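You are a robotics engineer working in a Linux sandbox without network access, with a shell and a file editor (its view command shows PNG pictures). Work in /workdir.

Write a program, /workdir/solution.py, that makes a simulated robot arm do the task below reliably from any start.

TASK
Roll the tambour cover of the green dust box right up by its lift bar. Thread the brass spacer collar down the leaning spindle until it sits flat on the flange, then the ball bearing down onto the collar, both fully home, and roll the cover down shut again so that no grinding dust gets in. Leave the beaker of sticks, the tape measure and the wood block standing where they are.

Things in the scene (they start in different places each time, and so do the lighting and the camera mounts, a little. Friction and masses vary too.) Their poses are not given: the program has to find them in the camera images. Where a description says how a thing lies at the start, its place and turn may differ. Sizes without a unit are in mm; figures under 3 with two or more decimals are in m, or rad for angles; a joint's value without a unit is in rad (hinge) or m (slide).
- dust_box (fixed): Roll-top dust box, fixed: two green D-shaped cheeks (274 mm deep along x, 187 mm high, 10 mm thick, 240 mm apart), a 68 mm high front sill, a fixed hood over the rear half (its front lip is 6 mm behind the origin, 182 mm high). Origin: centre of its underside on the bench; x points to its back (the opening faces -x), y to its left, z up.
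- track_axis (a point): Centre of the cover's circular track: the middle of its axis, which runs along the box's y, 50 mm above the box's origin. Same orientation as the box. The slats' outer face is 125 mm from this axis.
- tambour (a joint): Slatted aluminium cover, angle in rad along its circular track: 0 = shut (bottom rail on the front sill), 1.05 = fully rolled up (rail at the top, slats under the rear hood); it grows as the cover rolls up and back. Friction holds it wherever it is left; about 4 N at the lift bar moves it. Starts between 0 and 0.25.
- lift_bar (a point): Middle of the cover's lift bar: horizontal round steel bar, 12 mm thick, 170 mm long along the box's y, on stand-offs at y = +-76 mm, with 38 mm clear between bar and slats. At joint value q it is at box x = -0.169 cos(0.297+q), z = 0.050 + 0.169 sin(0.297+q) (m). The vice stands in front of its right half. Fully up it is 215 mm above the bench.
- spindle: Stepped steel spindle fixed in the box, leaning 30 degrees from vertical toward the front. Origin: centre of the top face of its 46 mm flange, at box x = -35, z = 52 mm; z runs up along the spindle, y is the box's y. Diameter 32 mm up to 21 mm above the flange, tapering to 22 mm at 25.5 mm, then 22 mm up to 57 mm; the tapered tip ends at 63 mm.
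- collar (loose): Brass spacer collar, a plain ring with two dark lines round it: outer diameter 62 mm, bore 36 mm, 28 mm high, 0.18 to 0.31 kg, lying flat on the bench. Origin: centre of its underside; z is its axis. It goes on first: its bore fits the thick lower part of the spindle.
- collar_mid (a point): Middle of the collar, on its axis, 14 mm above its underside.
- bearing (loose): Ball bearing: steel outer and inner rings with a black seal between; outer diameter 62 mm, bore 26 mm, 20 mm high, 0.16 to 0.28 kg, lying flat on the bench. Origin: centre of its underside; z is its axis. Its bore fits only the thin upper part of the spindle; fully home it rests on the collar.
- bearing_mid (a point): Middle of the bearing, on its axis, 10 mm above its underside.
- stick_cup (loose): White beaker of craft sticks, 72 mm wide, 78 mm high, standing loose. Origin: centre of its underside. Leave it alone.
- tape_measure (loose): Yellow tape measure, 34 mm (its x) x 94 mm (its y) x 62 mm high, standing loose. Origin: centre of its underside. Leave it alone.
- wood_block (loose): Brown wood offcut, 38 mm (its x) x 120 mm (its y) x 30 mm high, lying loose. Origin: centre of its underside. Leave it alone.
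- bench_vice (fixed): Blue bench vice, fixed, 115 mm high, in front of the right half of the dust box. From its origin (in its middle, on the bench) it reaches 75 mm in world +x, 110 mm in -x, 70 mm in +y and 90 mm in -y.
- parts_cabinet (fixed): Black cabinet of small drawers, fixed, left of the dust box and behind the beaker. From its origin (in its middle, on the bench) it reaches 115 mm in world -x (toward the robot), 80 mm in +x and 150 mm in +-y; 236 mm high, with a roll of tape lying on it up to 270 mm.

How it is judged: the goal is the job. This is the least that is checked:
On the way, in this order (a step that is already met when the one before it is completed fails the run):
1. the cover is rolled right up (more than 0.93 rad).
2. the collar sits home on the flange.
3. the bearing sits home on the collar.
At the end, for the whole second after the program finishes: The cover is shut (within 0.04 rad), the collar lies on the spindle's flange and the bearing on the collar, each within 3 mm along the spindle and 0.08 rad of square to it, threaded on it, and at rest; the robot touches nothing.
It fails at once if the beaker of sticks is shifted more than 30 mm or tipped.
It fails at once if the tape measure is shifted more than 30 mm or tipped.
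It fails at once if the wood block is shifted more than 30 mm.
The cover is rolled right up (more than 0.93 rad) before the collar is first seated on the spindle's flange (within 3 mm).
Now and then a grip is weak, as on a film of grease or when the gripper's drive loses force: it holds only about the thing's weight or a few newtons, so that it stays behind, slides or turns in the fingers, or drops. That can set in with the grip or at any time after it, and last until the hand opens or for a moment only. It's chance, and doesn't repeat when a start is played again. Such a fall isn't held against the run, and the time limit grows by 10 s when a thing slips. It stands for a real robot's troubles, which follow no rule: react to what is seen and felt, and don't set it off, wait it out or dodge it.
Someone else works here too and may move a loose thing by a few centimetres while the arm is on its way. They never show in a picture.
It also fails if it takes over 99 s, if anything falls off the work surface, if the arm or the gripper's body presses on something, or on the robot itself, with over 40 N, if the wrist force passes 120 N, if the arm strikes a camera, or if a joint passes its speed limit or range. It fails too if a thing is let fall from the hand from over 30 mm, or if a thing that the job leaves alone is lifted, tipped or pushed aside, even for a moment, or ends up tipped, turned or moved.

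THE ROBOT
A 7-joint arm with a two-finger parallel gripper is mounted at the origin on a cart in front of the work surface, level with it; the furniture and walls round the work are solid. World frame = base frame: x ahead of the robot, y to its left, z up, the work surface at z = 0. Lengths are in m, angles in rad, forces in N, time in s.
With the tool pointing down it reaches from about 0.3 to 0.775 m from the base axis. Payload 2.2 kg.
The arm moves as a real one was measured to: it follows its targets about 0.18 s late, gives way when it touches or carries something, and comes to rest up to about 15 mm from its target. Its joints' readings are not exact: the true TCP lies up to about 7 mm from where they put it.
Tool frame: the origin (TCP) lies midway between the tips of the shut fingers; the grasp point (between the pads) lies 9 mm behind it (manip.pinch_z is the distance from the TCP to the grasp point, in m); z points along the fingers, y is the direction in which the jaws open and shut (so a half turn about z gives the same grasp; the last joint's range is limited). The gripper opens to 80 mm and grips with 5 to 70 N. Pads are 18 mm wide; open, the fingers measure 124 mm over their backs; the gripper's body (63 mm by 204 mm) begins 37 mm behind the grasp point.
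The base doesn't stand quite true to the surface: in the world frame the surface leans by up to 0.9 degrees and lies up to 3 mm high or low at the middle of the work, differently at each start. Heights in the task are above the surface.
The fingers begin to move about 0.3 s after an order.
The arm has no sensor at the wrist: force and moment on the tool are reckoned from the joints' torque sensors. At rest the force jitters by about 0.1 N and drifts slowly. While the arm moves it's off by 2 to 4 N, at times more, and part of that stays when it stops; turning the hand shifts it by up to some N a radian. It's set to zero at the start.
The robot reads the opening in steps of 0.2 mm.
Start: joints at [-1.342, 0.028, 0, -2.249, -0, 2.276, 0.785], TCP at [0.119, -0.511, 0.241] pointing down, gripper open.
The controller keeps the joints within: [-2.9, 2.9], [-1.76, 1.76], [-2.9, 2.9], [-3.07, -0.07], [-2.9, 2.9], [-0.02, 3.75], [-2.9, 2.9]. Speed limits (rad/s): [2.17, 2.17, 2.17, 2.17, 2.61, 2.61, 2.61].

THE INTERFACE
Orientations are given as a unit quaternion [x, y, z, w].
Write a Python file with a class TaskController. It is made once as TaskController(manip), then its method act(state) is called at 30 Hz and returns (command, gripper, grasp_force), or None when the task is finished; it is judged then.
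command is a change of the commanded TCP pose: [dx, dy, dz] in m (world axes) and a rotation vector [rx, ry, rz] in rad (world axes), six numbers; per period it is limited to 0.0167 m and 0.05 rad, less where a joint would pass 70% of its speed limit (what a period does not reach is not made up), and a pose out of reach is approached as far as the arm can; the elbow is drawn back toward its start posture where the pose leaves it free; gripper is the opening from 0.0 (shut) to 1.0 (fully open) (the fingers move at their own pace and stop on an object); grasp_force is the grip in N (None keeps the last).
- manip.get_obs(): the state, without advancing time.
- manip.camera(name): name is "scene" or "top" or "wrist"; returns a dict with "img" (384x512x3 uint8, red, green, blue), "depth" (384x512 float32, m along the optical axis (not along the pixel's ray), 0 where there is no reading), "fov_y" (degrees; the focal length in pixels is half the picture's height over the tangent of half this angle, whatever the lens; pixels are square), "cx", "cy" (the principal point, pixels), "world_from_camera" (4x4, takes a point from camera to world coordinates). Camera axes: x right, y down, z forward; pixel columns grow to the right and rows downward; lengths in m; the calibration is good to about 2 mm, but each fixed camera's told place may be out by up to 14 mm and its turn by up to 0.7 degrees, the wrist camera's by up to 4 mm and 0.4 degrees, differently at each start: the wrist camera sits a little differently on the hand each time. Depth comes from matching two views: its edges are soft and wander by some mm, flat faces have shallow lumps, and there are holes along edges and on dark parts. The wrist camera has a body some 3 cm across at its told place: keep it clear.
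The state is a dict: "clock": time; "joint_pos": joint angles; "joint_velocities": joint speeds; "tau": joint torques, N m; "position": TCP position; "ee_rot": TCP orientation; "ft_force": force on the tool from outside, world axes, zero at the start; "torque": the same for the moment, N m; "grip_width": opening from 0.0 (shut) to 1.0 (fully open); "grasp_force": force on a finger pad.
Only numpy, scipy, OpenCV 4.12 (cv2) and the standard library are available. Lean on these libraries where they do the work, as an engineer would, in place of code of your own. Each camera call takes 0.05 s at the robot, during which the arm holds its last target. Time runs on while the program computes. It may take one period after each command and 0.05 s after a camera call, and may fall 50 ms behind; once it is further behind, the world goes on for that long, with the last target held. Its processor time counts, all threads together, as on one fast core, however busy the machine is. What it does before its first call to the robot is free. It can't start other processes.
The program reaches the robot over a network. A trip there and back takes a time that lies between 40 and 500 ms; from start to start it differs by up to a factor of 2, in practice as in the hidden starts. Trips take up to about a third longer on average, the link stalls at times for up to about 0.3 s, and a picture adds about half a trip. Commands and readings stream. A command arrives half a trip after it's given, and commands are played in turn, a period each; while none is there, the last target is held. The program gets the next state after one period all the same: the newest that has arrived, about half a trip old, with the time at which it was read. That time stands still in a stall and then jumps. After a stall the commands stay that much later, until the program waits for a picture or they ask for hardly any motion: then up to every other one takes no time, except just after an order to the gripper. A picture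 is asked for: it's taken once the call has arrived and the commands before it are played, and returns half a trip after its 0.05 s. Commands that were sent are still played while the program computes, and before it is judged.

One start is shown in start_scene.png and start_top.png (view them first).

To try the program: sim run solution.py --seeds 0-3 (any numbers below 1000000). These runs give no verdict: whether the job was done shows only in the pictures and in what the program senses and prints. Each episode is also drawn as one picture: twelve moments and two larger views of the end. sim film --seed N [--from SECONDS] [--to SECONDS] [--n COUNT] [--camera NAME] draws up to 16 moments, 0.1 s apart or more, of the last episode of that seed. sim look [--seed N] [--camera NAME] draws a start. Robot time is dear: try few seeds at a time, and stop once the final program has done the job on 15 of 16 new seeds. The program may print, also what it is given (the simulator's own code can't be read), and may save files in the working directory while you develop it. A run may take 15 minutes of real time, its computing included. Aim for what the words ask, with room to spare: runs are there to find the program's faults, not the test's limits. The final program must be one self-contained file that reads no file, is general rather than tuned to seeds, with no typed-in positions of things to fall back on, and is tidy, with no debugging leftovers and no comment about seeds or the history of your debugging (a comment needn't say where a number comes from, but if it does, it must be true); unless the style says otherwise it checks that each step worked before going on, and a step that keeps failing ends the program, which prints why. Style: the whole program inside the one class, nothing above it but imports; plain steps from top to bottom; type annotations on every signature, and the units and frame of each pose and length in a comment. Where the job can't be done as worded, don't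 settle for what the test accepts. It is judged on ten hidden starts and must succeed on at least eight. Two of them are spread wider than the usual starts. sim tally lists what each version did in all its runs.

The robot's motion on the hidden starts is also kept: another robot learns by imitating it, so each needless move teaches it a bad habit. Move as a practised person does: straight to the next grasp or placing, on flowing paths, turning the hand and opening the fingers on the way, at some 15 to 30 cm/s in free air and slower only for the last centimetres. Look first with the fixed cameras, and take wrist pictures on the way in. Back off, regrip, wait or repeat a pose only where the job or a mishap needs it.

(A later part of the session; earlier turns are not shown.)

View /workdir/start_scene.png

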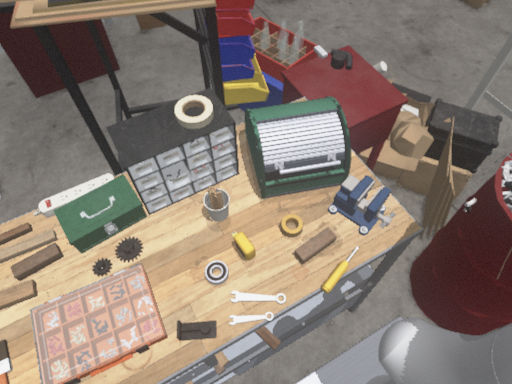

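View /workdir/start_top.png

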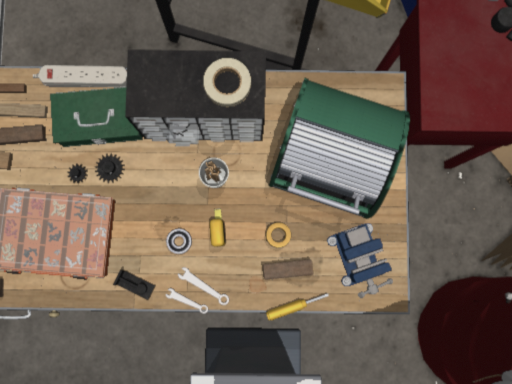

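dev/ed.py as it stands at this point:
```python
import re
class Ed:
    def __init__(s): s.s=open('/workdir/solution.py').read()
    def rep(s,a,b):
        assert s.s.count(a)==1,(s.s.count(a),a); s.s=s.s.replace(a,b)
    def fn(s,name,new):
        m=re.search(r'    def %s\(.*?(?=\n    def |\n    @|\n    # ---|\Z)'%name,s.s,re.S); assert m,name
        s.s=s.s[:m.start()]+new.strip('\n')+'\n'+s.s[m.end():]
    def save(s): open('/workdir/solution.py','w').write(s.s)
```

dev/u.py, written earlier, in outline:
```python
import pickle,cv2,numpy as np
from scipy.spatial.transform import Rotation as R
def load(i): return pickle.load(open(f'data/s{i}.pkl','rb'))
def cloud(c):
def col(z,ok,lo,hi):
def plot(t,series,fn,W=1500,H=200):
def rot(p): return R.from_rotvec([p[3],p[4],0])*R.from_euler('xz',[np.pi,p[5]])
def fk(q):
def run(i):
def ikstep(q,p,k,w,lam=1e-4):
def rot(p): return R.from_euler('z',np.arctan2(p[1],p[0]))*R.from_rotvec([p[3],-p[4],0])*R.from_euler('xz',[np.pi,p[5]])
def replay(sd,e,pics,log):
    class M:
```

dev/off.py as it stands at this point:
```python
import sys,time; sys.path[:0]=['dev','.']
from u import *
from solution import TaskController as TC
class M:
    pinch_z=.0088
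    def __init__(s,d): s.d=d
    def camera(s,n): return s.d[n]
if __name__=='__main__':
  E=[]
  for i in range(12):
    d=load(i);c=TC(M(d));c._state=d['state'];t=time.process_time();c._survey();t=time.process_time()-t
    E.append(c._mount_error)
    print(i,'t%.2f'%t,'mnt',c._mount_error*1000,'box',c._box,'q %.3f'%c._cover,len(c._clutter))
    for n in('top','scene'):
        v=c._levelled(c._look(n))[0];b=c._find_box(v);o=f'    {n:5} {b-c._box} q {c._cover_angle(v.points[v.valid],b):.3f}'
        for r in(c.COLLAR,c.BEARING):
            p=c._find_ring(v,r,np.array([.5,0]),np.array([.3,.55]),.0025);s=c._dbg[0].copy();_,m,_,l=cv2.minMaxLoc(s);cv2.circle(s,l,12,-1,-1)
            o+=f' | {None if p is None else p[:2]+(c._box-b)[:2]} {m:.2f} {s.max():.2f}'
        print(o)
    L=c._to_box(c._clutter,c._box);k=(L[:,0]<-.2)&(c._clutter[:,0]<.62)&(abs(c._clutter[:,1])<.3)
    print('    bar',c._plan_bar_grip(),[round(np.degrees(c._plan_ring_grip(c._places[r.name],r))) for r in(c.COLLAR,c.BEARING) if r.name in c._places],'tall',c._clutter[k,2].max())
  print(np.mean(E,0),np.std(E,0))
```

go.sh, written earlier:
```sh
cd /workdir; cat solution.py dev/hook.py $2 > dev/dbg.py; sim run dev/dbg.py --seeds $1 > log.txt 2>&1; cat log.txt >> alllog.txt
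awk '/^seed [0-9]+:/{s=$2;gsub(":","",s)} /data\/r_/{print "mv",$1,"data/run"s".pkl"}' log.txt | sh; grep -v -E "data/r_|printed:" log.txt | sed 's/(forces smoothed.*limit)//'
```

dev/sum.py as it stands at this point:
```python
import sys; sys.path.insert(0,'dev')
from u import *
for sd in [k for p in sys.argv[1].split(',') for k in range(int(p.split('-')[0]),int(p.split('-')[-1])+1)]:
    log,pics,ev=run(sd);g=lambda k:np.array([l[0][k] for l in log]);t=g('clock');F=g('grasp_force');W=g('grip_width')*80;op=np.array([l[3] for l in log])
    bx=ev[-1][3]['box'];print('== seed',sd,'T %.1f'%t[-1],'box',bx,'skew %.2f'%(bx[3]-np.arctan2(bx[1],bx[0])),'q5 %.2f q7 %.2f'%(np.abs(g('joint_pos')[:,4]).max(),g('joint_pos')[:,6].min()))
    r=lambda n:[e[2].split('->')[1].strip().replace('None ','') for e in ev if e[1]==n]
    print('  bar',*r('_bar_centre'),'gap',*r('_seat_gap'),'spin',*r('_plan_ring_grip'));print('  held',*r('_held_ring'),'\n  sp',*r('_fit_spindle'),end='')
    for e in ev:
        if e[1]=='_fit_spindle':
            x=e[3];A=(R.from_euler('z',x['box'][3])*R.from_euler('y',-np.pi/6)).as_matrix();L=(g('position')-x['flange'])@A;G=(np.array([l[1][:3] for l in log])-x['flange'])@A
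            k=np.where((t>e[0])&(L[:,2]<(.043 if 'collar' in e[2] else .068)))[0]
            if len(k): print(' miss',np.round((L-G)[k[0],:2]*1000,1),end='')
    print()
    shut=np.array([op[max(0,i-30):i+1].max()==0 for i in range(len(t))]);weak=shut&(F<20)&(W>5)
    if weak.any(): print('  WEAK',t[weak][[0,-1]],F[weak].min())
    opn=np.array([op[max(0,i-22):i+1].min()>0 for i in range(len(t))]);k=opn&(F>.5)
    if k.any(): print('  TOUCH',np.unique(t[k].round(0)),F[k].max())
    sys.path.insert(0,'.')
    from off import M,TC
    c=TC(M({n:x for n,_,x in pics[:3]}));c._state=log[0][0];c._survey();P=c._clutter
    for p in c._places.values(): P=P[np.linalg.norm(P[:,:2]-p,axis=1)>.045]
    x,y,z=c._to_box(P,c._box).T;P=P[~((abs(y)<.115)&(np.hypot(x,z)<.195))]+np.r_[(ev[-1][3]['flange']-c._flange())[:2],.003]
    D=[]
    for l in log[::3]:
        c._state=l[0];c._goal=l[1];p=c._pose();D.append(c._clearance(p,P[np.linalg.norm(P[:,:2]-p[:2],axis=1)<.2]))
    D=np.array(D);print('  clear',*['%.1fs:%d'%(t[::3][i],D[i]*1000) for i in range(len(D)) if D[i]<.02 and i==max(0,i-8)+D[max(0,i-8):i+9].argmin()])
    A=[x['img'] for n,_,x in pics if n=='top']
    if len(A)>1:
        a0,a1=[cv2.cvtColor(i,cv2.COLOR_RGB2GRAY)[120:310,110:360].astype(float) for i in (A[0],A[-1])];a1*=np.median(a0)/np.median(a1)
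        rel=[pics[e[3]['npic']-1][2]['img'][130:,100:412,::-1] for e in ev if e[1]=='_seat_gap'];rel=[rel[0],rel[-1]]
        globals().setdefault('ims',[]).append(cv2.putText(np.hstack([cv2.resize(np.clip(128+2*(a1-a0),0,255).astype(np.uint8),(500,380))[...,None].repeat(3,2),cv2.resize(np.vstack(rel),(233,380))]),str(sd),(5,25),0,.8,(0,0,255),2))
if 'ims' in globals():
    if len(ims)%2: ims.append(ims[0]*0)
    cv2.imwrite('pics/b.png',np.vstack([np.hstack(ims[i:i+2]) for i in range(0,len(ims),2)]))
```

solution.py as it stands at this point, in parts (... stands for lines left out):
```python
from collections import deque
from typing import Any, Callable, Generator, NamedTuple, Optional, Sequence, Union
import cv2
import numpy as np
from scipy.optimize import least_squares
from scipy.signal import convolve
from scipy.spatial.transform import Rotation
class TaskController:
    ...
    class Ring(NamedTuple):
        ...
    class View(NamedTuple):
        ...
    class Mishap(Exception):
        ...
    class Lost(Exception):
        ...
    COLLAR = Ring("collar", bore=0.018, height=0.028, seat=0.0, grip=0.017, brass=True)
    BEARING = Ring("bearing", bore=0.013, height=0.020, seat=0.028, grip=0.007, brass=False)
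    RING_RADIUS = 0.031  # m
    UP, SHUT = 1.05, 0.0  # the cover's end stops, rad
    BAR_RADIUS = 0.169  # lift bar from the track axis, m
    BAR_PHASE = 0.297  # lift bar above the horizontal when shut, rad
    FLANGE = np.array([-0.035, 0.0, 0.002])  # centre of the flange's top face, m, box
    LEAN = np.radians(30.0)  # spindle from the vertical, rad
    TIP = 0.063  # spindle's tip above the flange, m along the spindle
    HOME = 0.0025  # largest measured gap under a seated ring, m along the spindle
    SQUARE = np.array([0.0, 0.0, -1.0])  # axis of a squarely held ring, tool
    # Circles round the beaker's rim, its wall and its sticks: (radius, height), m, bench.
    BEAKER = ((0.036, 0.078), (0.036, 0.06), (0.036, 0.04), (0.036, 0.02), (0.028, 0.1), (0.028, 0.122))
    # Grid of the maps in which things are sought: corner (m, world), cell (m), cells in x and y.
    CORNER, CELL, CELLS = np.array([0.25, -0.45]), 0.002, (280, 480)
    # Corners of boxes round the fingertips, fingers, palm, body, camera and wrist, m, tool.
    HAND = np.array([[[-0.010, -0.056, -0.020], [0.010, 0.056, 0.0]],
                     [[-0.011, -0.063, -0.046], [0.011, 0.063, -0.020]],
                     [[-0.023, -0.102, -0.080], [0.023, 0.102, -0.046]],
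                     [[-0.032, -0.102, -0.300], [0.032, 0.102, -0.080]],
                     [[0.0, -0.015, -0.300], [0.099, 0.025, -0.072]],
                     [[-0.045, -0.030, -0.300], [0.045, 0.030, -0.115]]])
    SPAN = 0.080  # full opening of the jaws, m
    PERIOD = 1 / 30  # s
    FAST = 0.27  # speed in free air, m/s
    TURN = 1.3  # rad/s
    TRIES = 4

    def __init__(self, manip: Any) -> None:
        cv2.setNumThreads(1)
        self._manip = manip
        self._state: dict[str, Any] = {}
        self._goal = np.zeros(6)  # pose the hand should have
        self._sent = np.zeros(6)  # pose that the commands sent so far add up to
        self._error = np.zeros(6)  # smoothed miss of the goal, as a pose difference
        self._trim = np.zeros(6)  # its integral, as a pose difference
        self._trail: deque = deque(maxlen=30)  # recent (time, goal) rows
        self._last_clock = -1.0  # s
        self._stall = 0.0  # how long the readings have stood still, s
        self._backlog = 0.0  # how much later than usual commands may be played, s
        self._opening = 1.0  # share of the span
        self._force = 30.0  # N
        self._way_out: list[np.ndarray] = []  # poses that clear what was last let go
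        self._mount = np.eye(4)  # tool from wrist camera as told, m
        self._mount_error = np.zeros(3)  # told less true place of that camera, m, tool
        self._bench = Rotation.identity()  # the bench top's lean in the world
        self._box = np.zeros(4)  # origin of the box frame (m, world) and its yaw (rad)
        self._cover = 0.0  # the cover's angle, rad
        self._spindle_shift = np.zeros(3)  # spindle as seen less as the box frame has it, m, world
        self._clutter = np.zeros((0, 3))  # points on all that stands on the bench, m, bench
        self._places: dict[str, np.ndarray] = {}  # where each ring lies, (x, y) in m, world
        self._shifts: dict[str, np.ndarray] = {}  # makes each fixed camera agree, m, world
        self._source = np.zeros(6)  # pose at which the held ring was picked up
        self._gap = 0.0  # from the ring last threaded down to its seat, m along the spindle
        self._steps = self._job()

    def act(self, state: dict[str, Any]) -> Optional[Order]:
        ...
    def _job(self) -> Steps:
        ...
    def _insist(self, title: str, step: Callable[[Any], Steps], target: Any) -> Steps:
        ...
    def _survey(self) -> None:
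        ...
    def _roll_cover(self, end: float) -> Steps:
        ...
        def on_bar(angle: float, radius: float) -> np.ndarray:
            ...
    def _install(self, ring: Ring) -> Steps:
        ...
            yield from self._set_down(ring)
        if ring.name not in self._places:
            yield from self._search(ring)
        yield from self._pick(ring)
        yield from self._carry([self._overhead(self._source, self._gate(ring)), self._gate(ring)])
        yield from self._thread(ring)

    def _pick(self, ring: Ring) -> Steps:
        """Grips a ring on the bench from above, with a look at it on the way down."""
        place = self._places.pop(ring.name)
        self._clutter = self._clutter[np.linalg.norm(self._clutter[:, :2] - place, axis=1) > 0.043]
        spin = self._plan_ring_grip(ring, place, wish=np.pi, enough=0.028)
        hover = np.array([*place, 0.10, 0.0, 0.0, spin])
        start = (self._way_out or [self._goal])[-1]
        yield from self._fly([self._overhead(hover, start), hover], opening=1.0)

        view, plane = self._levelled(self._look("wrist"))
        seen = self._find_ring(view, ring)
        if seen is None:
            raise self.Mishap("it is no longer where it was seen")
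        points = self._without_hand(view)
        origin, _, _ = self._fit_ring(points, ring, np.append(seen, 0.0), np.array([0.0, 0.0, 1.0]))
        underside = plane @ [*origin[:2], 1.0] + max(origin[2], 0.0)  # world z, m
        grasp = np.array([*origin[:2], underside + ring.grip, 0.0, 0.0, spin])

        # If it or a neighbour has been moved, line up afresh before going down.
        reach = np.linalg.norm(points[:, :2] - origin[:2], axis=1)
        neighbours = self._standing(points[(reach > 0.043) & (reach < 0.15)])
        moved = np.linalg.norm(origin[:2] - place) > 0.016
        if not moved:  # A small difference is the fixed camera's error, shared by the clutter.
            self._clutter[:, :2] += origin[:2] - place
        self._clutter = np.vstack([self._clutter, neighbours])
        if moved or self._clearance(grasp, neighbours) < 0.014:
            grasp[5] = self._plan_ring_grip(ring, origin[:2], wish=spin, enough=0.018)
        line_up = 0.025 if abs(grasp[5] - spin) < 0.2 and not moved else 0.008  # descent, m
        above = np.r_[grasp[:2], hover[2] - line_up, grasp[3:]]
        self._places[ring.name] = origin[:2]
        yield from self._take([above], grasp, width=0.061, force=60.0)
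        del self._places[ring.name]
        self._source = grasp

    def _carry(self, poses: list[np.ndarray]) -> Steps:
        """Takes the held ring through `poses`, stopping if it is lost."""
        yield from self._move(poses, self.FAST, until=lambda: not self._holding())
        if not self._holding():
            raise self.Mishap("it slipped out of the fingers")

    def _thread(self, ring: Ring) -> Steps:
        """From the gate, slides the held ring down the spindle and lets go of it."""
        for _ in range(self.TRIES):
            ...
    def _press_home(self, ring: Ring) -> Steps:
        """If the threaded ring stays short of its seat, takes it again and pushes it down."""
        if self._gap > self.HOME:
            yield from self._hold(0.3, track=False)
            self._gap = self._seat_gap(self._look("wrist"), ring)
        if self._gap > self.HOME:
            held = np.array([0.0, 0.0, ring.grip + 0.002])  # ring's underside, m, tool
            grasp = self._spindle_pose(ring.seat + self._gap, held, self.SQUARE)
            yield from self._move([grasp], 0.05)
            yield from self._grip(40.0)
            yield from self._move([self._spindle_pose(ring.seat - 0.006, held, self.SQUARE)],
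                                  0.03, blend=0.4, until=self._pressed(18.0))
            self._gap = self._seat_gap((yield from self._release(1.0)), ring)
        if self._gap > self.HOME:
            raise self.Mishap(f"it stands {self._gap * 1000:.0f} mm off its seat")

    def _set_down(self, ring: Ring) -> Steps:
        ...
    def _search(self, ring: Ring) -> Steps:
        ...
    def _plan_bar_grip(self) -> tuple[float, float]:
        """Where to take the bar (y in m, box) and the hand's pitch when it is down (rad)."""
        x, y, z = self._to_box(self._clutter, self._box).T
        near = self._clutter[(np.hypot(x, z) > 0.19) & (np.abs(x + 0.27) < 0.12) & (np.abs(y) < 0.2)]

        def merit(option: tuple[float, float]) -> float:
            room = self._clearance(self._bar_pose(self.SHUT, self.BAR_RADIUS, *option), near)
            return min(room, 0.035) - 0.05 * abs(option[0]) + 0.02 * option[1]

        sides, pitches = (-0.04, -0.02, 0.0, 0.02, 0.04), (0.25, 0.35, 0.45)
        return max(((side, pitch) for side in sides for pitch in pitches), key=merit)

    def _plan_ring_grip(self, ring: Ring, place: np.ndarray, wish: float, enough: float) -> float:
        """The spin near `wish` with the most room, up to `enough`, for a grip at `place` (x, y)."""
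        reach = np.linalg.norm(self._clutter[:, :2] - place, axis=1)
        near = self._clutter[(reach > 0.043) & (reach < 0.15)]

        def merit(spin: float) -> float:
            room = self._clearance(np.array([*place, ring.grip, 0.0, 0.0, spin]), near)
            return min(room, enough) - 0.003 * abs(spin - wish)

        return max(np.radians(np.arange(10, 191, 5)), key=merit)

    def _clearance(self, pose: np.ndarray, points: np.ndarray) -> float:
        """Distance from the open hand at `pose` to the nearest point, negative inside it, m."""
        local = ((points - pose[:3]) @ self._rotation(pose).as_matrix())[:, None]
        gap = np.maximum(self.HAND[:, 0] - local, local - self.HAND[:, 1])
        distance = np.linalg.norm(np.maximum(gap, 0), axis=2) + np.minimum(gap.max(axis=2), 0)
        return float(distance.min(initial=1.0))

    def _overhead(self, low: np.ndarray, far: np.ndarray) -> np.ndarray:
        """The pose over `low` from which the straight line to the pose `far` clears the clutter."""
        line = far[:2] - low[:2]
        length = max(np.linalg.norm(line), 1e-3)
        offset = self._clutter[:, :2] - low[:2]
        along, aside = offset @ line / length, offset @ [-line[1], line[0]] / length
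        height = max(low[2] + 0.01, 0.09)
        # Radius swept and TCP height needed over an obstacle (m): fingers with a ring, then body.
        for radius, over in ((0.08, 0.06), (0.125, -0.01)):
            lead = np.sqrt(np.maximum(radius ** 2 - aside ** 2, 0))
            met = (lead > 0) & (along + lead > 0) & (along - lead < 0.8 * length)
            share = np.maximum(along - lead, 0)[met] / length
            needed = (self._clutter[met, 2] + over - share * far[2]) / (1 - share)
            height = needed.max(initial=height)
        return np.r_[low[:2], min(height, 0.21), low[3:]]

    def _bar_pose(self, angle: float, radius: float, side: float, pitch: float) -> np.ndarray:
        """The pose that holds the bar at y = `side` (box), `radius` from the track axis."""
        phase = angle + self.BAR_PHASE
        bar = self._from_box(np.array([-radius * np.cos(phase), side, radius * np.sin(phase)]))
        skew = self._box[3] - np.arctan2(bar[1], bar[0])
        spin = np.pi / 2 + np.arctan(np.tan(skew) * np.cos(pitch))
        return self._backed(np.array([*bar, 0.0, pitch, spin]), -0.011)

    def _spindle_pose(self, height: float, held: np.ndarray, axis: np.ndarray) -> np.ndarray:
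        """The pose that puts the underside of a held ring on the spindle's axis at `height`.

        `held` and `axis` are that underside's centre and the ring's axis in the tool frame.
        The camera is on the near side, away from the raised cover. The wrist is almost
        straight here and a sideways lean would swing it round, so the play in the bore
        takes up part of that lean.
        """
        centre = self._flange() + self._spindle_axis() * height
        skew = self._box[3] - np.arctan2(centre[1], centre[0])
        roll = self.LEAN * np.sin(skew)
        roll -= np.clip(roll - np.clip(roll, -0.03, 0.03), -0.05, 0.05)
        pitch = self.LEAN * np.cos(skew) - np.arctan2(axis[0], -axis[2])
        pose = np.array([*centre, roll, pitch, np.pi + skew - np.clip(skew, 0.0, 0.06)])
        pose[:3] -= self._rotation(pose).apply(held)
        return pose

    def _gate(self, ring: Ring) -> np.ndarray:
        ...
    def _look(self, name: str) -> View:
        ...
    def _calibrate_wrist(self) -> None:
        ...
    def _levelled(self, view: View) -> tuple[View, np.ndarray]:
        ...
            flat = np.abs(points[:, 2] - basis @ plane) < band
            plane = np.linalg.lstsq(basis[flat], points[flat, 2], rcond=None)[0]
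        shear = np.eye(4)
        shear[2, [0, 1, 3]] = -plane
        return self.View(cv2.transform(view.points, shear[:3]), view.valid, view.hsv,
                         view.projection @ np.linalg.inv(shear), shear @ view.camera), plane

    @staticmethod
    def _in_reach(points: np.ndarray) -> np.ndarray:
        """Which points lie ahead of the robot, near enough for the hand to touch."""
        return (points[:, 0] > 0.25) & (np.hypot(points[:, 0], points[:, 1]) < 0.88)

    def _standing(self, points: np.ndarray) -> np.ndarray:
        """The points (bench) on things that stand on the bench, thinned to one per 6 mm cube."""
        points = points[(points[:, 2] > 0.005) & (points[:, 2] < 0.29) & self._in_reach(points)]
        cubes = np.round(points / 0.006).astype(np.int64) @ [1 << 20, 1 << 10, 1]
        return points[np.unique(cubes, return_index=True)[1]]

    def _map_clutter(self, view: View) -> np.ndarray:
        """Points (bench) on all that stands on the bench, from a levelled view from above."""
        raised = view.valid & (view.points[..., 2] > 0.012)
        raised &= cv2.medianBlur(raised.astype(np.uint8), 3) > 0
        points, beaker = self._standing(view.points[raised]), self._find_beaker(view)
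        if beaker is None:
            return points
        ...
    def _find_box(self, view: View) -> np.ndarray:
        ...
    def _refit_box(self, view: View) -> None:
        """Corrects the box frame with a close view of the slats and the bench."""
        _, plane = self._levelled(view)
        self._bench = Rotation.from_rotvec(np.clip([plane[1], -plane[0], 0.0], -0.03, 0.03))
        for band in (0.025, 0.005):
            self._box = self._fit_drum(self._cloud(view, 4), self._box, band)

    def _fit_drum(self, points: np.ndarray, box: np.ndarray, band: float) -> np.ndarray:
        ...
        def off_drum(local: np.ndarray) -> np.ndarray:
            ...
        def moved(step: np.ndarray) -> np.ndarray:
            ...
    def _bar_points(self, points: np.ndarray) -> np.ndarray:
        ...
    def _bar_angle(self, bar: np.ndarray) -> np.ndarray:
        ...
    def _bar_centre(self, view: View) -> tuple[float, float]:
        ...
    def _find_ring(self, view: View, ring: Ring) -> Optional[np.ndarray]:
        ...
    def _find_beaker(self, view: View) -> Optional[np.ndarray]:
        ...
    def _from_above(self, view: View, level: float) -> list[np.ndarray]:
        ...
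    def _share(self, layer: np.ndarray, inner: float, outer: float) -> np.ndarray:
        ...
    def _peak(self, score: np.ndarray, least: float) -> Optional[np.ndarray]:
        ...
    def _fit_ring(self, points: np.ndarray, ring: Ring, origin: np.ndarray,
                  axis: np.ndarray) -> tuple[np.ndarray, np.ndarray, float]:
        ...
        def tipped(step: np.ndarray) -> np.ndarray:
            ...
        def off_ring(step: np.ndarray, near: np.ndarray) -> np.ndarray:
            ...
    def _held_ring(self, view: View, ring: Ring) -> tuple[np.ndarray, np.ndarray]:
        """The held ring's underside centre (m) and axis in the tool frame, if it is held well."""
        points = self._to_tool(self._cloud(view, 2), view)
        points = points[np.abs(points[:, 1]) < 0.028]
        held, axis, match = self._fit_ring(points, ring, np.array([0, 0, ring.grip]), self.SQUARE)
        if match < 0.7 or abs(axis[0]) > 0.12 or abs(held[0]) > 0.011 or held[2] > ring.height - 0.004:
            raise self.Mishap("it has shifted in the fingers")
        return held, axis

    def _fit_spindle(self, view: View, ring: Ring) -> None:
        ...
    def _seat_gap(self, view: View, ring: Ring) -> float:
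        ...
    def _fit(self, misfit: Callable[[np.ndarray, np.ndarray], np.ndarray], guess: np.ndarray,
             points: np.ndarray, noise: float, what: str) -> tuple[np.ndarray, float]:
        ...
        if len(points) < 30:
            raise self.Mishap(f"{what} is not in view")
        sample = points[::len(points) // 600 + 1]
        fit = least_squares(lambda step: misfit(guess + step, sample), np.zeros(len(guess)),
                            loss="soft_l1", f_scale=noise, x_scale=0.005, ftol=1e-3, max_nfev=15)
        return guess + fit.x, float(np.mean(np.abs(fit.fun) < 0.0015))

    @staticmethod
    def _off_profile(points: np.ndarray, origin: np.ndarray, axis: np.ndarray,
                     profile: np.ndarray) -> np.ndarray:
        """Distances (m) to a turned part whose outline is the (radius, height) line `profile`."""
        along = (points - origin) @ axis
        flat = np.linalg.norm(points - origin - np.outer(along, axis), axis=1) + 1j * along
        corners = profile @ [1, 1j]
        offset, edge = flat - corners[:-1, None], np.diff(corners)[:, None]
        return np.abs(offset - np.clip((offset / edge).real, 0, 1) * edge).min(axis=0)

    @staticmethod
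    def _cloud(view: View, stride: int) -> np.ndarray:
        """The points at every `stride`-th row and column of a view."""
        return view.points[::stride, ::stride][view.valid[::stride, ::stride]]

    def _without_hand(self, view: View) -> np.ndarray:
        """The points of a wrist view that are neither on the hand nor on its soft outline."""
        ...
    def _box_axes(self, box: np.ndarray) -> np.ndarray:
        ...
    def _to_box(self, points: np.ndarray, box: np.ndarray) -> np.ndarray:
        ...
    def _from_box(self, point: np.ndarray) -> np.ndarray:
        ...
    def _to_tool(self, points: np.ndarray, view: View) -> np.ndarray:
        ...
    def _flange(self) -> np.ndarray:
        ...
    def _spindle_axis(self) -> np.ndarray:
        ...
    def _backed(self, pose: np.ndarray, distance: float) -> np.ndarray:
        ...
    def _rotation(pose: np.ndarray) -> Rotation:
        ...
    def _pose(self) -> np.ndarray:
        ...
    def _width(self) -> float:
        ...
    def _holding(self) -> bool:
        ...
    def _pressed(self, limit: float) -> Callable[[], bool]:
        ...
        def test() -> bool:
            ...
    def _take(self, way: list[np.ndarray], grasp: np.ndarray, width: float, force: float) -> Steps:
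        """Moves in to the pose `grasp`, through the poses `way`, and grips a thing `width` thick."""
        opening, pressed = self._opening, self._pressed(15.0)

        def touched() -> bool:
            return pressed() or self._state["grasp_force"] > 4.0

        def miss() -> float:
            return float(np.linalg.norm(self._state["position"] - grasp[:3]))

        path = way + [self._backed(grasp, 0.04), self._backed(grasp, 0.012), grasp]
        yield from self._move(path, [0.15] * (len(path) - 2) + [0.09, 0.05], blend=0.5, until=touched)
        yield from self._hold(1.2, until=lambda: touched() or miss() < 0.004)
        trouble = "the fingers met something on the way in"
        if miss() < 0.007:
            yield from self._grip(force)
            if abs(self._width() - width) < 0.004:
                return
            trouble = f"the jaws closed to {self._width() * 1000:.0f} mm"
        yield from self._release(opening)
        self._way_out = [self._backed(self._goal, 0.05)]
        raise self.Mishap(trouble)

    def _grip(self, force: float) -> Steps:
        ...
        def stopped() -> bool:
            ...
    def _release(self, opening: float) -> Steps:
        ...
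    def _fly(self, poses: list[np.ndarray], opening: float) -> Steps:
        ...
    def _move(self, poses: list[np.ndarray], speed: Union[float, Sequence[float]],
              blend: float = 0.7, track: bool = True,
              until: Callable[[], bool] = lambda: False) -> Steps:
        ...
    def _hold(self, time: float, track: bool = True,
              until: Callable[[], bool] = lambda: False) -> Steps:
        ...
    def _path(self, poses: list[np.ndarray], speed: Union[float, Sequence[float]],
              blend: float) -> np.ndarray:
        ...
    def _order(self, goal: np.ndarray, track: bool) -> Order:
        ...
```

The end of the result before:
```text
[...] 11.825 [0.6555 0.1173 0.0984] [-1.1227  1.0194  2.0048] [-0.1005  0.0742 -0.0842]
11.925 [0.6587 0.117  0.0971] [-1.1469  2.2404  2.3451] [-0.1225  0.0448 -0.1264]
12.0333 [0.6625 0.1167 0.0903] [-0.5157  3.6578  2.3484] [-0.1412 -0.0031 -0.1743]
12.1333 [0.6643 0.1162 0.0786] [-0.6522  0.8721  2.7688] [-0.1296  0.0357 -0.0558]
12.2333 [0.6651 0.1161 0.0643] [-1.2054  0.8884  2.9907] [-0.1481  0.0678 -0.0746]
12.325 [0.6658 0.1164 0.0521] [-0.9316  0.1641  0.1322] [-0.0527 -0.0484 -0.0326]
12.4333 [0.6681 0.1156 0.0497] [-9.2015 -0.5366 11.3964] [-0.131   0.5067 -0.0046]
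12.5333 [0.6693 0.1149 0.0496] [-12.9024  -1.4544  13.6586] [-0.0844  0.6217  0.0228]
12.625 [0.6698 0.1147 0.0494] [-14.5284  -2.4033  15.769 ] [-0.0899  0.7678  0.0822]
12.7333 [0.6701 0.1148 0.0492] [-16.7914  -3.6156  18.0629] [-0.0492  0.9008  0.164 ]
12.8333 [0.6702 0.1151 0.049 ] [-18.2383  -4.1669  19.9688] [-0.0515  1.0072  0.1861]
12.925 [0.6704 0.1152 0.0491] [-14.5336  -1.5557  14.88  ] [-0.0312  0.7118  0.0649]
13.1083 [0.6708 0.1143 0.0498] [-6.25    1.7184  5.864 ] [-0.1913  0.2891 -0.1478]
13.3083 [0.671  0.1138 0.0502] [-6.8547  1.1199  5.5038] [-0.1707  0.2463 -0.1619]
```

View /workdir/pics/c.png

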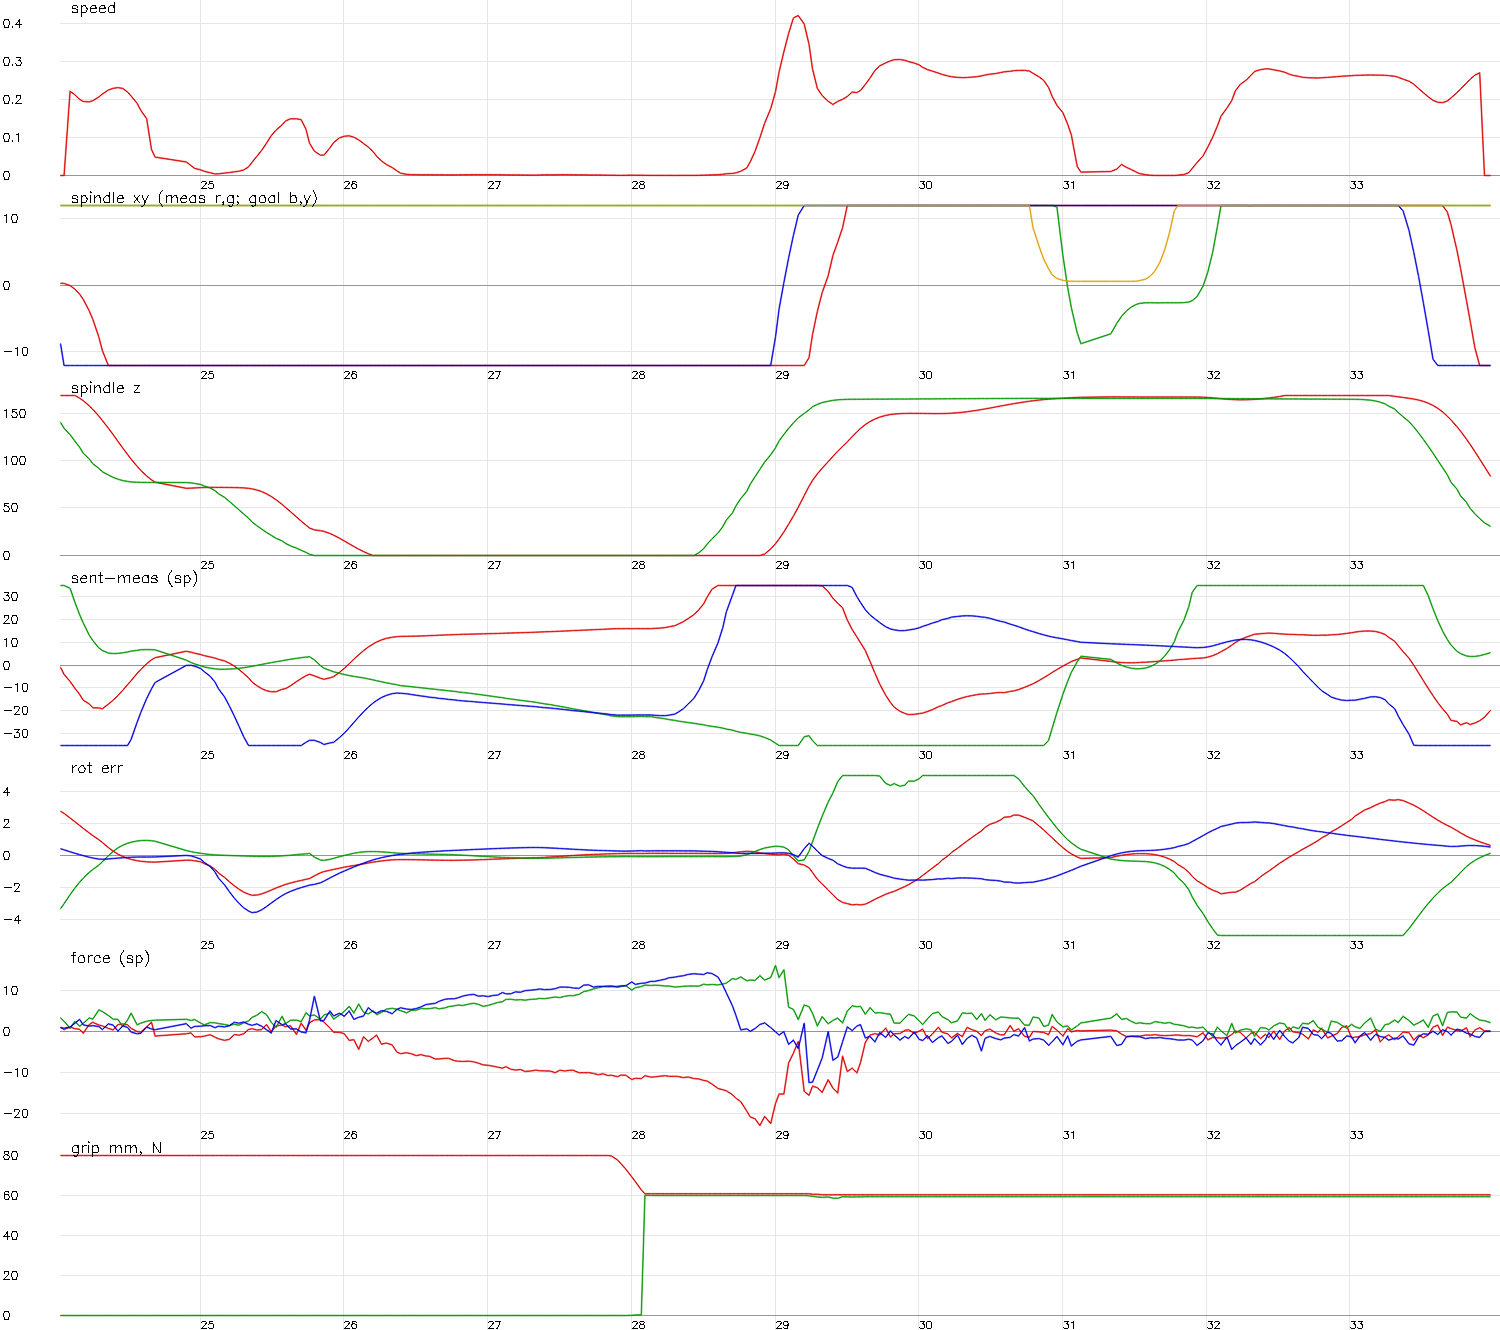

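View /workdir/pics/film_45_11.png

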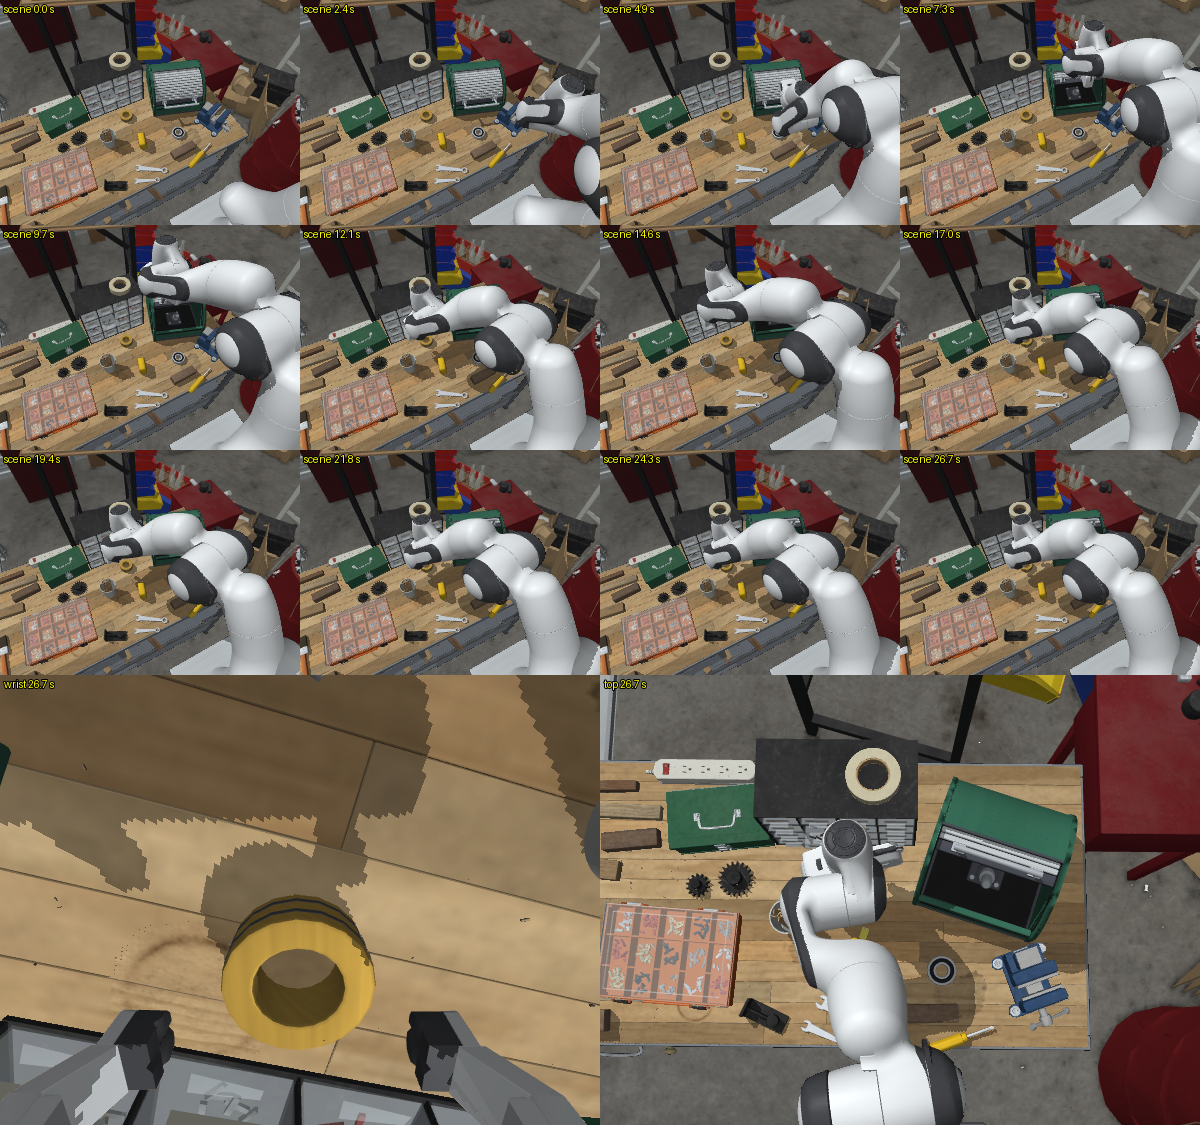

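```bash
cd /workdir; cat > dev/e5.py <<'E'
from ed import Ed
e=Ed()
e.fn('_plan_ring_grip','''
    def _plan_ring_grip(self, ring: Ring, place: np.ndarray, wish: float,
                        leans: Sequence[float]) -> tuple[float, float]:
        """The spin and lean that leave the hand most room at a ring at `place` (x, y).

        A spin near `wish` and the earlier of the `leans` are preferred.
        """
        reach = np.linalg.norm(self._clutter[:, :2] - place, axis=1)
        near = self._clutter[(reach > 0.043) & (reach < np.where(self._clutter[:, 2] > 0.035, 0.14, 0.09))]
        spins, options = np.radians(np.arange(10, 191, 5)), []
        for lean in leans:
            poses = [self._ring_pose(ring, np.append(place, 0.0), spin, lean) for spin in spins]
            room = np.minimum([self._clearance(pose, near) for pose in poses], 0.025)
            seated = self._spindle_pose(ring.seat, np.array([0, 0, ring.grip]), self._axis_in_hand(lean))
            room = np.minimum(room, self._clearance(seated, self._before_box()))
            merit = room - 0.004 * np.abs(spins - wish) - 0.02 * abs(lean - leans[0])
            options.append((merit.max(), spins[merit.argmax()], lean))
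            if room[merit.argmax()] > 0.02:
                break
        return max(options)[1:]

    def _before_box(self) -> np.ndarray:
        """The part of the clutter that stands in front of the box."""
        x, y, z = self._to_box(self._clutter, self._box).T
        return self._clutter[(np.hypot(x, z) > 0.2) & (np.abs(x + 0.25) < 0.1) & (np.abs(y) < 0.18)]
''')
e.rep("""        x, y, z = self._to_box(self._clutter, self._box).T
        near = self._clutter[(np.hypot(x, z) > 0.19) & (np.abs(x + 0.27) < 0.12) & (np.abs(y) < 0.2)]
""","""        near = self._before_box()
""")
e.rep('''    def _spindle_pose(self''','''    @staticmethod
    def _ring_pose(ring: Ring, origin: np.ndarray, spin: float, lean: float) -> np.ndarray:
        """The pose that grips a ring lying at `origin`, the wrist leaning to the camera's side."""
        return np.array([*origin[:2], origin[2] + ring.grip,
                         -lean * np.sin(spin), -lean * np.cos(spin), spin])

    @staticmethod
    def _axis_in_hand(lean: float) -> np.ndarray:
        """The axis (tool) of a ring that was gripped with this lean."""
        return np.array([-np.sin(lean), 0.0, -np.cos(lean)])

    def _spindle_pose(self''')
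e.rep("""    SQUARE = np.array([0.0, 0.0, -1.0])  # axis of a squarely held ring, tool
""","")
e.rep("""        self._gap = 0.0 ""","""        self._held_axis = np.zeros(3)  # that ring's axis as it was gripped, tool
        self._gap = 0.0 """)
e.s=e.s.replace("self.SQUARE","self._held_axis")
e.rep("abs(axis[0]) > 0.12 or abs(held[0]) > 0.011 or held[2] > ring.height - 0.004:","turned > 0.12 or abs(held[0]) > 0.013 or -held @ axis > ring.height - 0.004:")
e.rep("""        if match < 0.7 or""","""        turned = abs(axis[0] - self._held_axis[0])  # about the jaws, rad
        if match < 0.7 or""")
e.rep("self._fit_ring(points, ring, np.array([0, 0, ring.grip]), self._held_axis)","self._fit_ring(points, ring, -ring.grip * self._held_axis, self._held_axis)")
e.rep("held = np.array([0.0, 0.0, ring.grip + 0.002])","held = -(ring.grip + 0.002) * self._held_axis")
e.fn('_pick','''
    def _pick(self, ring: Ring) -> Steps:
        """Grips a ring on the bench from above, with a look at it on the way down."""
        place = self._places.pop(ring.name)
        self._clutter = self._clutter[np.linalg.norm(self._clutter[:, :2] - place, axis=1) > 0.043]
        leans = (0.0, 0.1, 0.2, -0.08)  # Further back, the hand would meet the raised cover.
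        spin, lean = self._plan_ring_grip(ring, place, np.pi, leans)
        drop = 0.1 - ring.grip  # from where the picture is taken to the grasp, m
        hover = self._backed(self._ring_pose(ring, np.append(place, 0.0), spin, lean), drop)
        start = (self._way_out or [self._goal])[-1]
        yield from self._fly([self._overhead(hover, start), hover], opening=1.0)

        view, plane = self._levelled(self._look("wrist"))
        seen = self._find_ring(view, ring)
        if seen is None:
            raise self.Mishap("it is no longer where it was seen")
        points = self._without_hand(view)
        origin, _, _ = self._fit_ring(points, ring, np.append(seen, 0.0), np.array([0.0, 0.0, 1.0]))
        origin[2] = plane @ [*origin[:2], 1.0] + max(origin[2], 0.0)  # from bench to world
        grasp = self._ring_pose(ring, origin, spin, lean)

        # If it or a neighbour has been moved, plan afresh and line up before going down.
        reach = np.linalg.norm(points[:, :2] - origin[:2], axis=1)
        neighbours = self._standing(points[(reach > 0.043) & (reach < 0.14)])
        moved = np.linalg.norm(origin[:2] - place) > 0.018
        if not moved:  # A small difference is the fixed camera's error, shared by the clutter.
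            self._clutter[:, :2] += origin[:2] - place
        self._clutter = np.vstack([self._clutter, neighbours])
        above = self._backed(grasp, drop - 0.025)
        if moved or self._clearance(grasp, neighbours) < 0.012:
            spin, lean = self._plan_ring_grip(ring, origin[:2], spin, (lean, *leans))
            grasp = self._ring_pose(ring, origin, spin, lean)
            above = self._backed(grasp, drop - 0.005)
        self._places[ring.name] = origin[:2]
        yield from self._take([above], grasp, width=0.061, force=60.0)
        del self._places[ring.name]
        self._source, self._held_axis = grasp, self._axis_in_hand(lean)
''')
e.rep("[[-0.045, -0.030, -0.300], [0.045, 0.030, -0.115]]","[[-0.050, -0.030, -0.300], [0.050, 0.030, -0.105]]")
e.rep("""        length = max(np.linalg.norm(line), 1e-3)
""","""        length = np.linalg.norm(line)
        if length < 0.02:
            return low
""")
e.rep("return np.r_[low[:2], min(height, 0.21), low[3:]]","return self._backed(low, min(height, 0.21) - low[2])")
e.rep("""        for band in (0.025, 0.005):
            self._box = self._fit_drum(self._cloud(view, 4), self._box, band)""","""        before = self._box
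        for band in (0.025, 0.005):
            self._box = self._fit_drum(self._cloud(view, 4), self._box, band)
        # All else that the fixed cameras saw is out by about as much.
        for seen in (self._clutter, *self._places.values(), *self._shifts.values()):
            seen[..., :2] += self._box[:2] - before[:2]""")
e.rep("self._opening, self._pressed(15.0)","self._opening, self._pressed(11.0)")
e.rep("the fingers met something","the hand met something")
e.fn('_clearance','''
    def _clearance(self, pose: np.ndarray, points: np.ndarray) -> float:
        """Distance from the open hand at `pose` to the nearest point, negative inside it, m."""
        local = (self._rotation(pose).as_matrix().T @ (points - pose[:3]).T)[:, None]
        low, high = self.HAND.transpose(1, 2, 0)[..., None]
        gap = np.maximum(low - local, local - high)
        distance = np.linalg.norm(np.maximum(gap, 0), axis=0) + np.minimum(gap.max(axis=0), 0)
        return float(distance.min(initial=1.0))
''')
e.save()
E
cd dev; python3 e5.py; cd ..
cat > dev/off3.py <<'E'
import sys,time; sys.path[:0]=['dev','.']
from u import *
from off import M,TC
for i in range(32):
    d=load(i);c=TC(M(d));c._state=d['state'];c._survey();r=[]
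    for g in(c.COLLAR,c.BEARING):
        p=c._places[g.name];c._clutter=c._clutter[np.linalg.norm(c._clutter[:,:2]-p,axis=1)>.043];t=time.process_time();s,l=c._plan_ring_grip(g,p,np.pi,(0,.1,.2,-.08));t=time.process_time()-t
        r.append('%3d %5.2f:%3d (%.2fs)'%(round(np.degrees(s)),l,1000*c._clearance(c._ring_pose(g,np.r_[p,0],s,l),c._clutter),t))
    print('%2d'%i,*r,end='\n' if i%2 else '   |  ')
E
python3 dev/off3.py; bash dev/go.sh 11,22,27 dev/after.py; python3 dev/sum.py 11,22,27
```

View /workdir/pics/b.png

```text
 0 155  0.00: 32 (0.03s) 170  0.00: 25 (0.02s)   |   1 180  0.00: 35 (0.02s)  95  0.00: 30 (0.02s)
 2 130  0.00: 23 (0.02s) 125  0.00: 25 (0.02s)   |   3 125  0.20: 26 (0.10s) 155  0.00: 20 (0.03s)
 4 165  0.00: 28 (0.02s) 140  0.00: 23 (0.02s)   |   5 100  0.00: 27 (0.02s) 175  0.10: 14 (0.06s)
 6 180  0.00: 51 (0.03s) 170  0.00: 29 (0.02s)   |   7 145  0.00: 27 (0.02s)  75  0.00: 26 (0.02s)
 8 180  0.00: 25 (0.02s) 160  0.10: 21 (0.05s)   |   9 135  0.00: 24 (0.02s) 175  0.00: 31 (0.02s)
10 180  0.00: 29 (0.02s) 125  0.00: 28 (0.02s)   |  11 180  0.20: 13 (0.18s) 180  0.00: 27 (0.03s)
12 180  0.00: 37 (0.02s) 190 -0.08: 13 (0.11s)   |  13  40  0.10: 25 (0.03s) 190  0.00: 18 (0.08s)
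14  45 -0.08: 20 (0.09s)  45 -0.08: 18 (0.05s)   |  15  95  0.00: 28 (0.02s) 180  0.10: 21 (0.03s)
16 160  0.00: 18 (0.06s) 185  0.00: 26 (0.02s)   |  17  95 -0.08: 19 (0.06s) 135  0.10: 22 (0.03s)
18  90  0.00: 15 (0.10s)  95  0.00: 26 (0.03s)   |  19 180  0.00: 39 (0.02s) 115  0.00: 23 (0.02s)
20 180  0.00: 41 (0.02s)  95  0.00: 27 (0.03s)   |  21 120  0.10: 14 (0.10s) 130  0.10: 13 (0.05s)
22  85 -0.08: 15 (0.07s) 140  0.10:  8 (0.11s)   |  23 170  0.20: 11 (0.06s) 155  0.10: 28 (0.03s)
24 115  0.10: 25 (0.02s) 180  0.00: 41 (0.02s)   |  25 150  0.20: 21 (0.05s) 165  0.00: 26 (0.02s)
26 180  0.00: 33 (0.02s) 165  0.20: 15 (0.05s)   |  27 180  0.00: 23 (0.02s) 180  0.00:  5 (0.17s)
28 165  0.00: 26 (0.02s) 125  0.00: 25 (0.02s)   |  29 180  0.00: 36 (0.02s) 180  0.00: 30 (0.02s)
30 175  0.00: 27 (0.02s) 110 -0.08:  5 (0.08s)   |  31 165  0.00: 25 (0.02s)  85  0.00: 27 (0.02s)
seed 11: ran (42.38 s, 0.06 s of it while the program computed)
  peaks : {'wrist_N': 17.62, 'joint_speed': 0.67}
    Done: the collar and the bearing are home and the cover is shut.
seed 22: ran (44.44 s)
  peaks : {'wrist_N': 17.27, 'joint_speed': 0.64}
    Done: the collar and the bearing are home and the cover is shut.
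seed 27: ran (50.28 s, 0.11 s of it while the program computed)
  peaks : {'wrist_N': 17.91, 'joint_speed': 0.62}; upsets: ['collar was moved 32 mm at 10.4 s']
    At 27.4 s, threading the bearing: it slipped out of the fingers
    Done: the collar and the bearing are home and the cover is shut.
seed 11 drawn, picture: /workdir/pics/film_48_11.png
seed 22 drawn, picture: /workdir/pics/film_48_22.png
seed 27 drawn, picture: /workdir/pics/film_48_27.png
3 run
== seed 11 T 40.8 box [ 0.6967 -0.1772  0.0562 -0.3047] skew -0.06 q5 0.18 q7 -2.41
  bar (0.0375, 0.1691) (1.0591, 0.1655) (1.0633, 0.1660) (-0.0039, 0.1696) gap 0.0005 -0.0006 spin (3.2289, 0.2000) (3.0543, 0.0000)
  held ([ 0.0062 -0.0002  0.0186], [-0.1803  0.0106 -0.9835]) ([0.0022 0.     0.0093], [ 0.0181  0.0052 -0.9998]) 
  sp [ 0.003   0.0082 -0.0003] [ 0.0023  0.007  -0.0009] miss [-0.6  0.1] miss [-0.4  0.5]
  clear 14.4s:12 19.6s:12 30.2s:13
== seed 22 T 42.8 box [ 0.7068 -0.1888  0.055  -0.1502] skew 0.11 q5 0.23 q7 -2.60
  bar (0.1103, 0.1698) (1.0480, 0.1670) (1.0484, 0.1673) (-0.0039, 0.1705) gap 0.0012 0.0009 spin (3.0543, 0.0000) (3.0543, 0.0000) (2.4435, 0.2000) (2.5307, 0.2000)
  held ([ 0.0023 -0.0001  0.0183], [ 0.0041  0.0061 -1.    ]) ([ 0.0043 -0.      0.0077], [-0.1939  0.0036 -0.981 ]) 
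  sp [-0.0003  0.0004 -0.001 ] [-0.0007  0.0031 -0.0011] miss [-0.6 -0.7] miss [ 0.  -0.3]
  clear 14.5s:0 18.6s:10 20.7s:10 24.5s:4 26.1s:8 32.3s:10
== seed 27 T 48.7 box [ 0.7167 -0.1786  0.0585 -0.2317] skew 0.01 q5 0.20 q7 -2.51
  bar (0.2322, 0.1691) (1.0539, 0.1663) (1.0568, 0.1671) (-0.0025, 0.1704) gap -0.0005 -0.0006 spin (3.1416, 0.0000) (3.1416, 0.0000) (3.1416, 0.0000) (3.2289, 0.0000) (3.2289, 0.0000) (3.2289, 0.0000)
  held ([-0.0006  0.0004  0.0192], [ 0.0139 -0.0113 -0.9998]) ([0.005  0.0002 0.0127], [-0.0001 -0.0058 -1.    ]) 
  sp [-0.0011 -0.0035  0.0005] [-0.002  -0.0035 -0.0003] miss [-1.1 -0.9] miss [-0.8 -0.8]
  WEAK [26.8417 27.5333] 0.0
  clear 20.1s:11 22.0s:11 26.1s:7 27.3s:4 30.9s:6 32.3s:2 36.8s:11 38.5s:11
```

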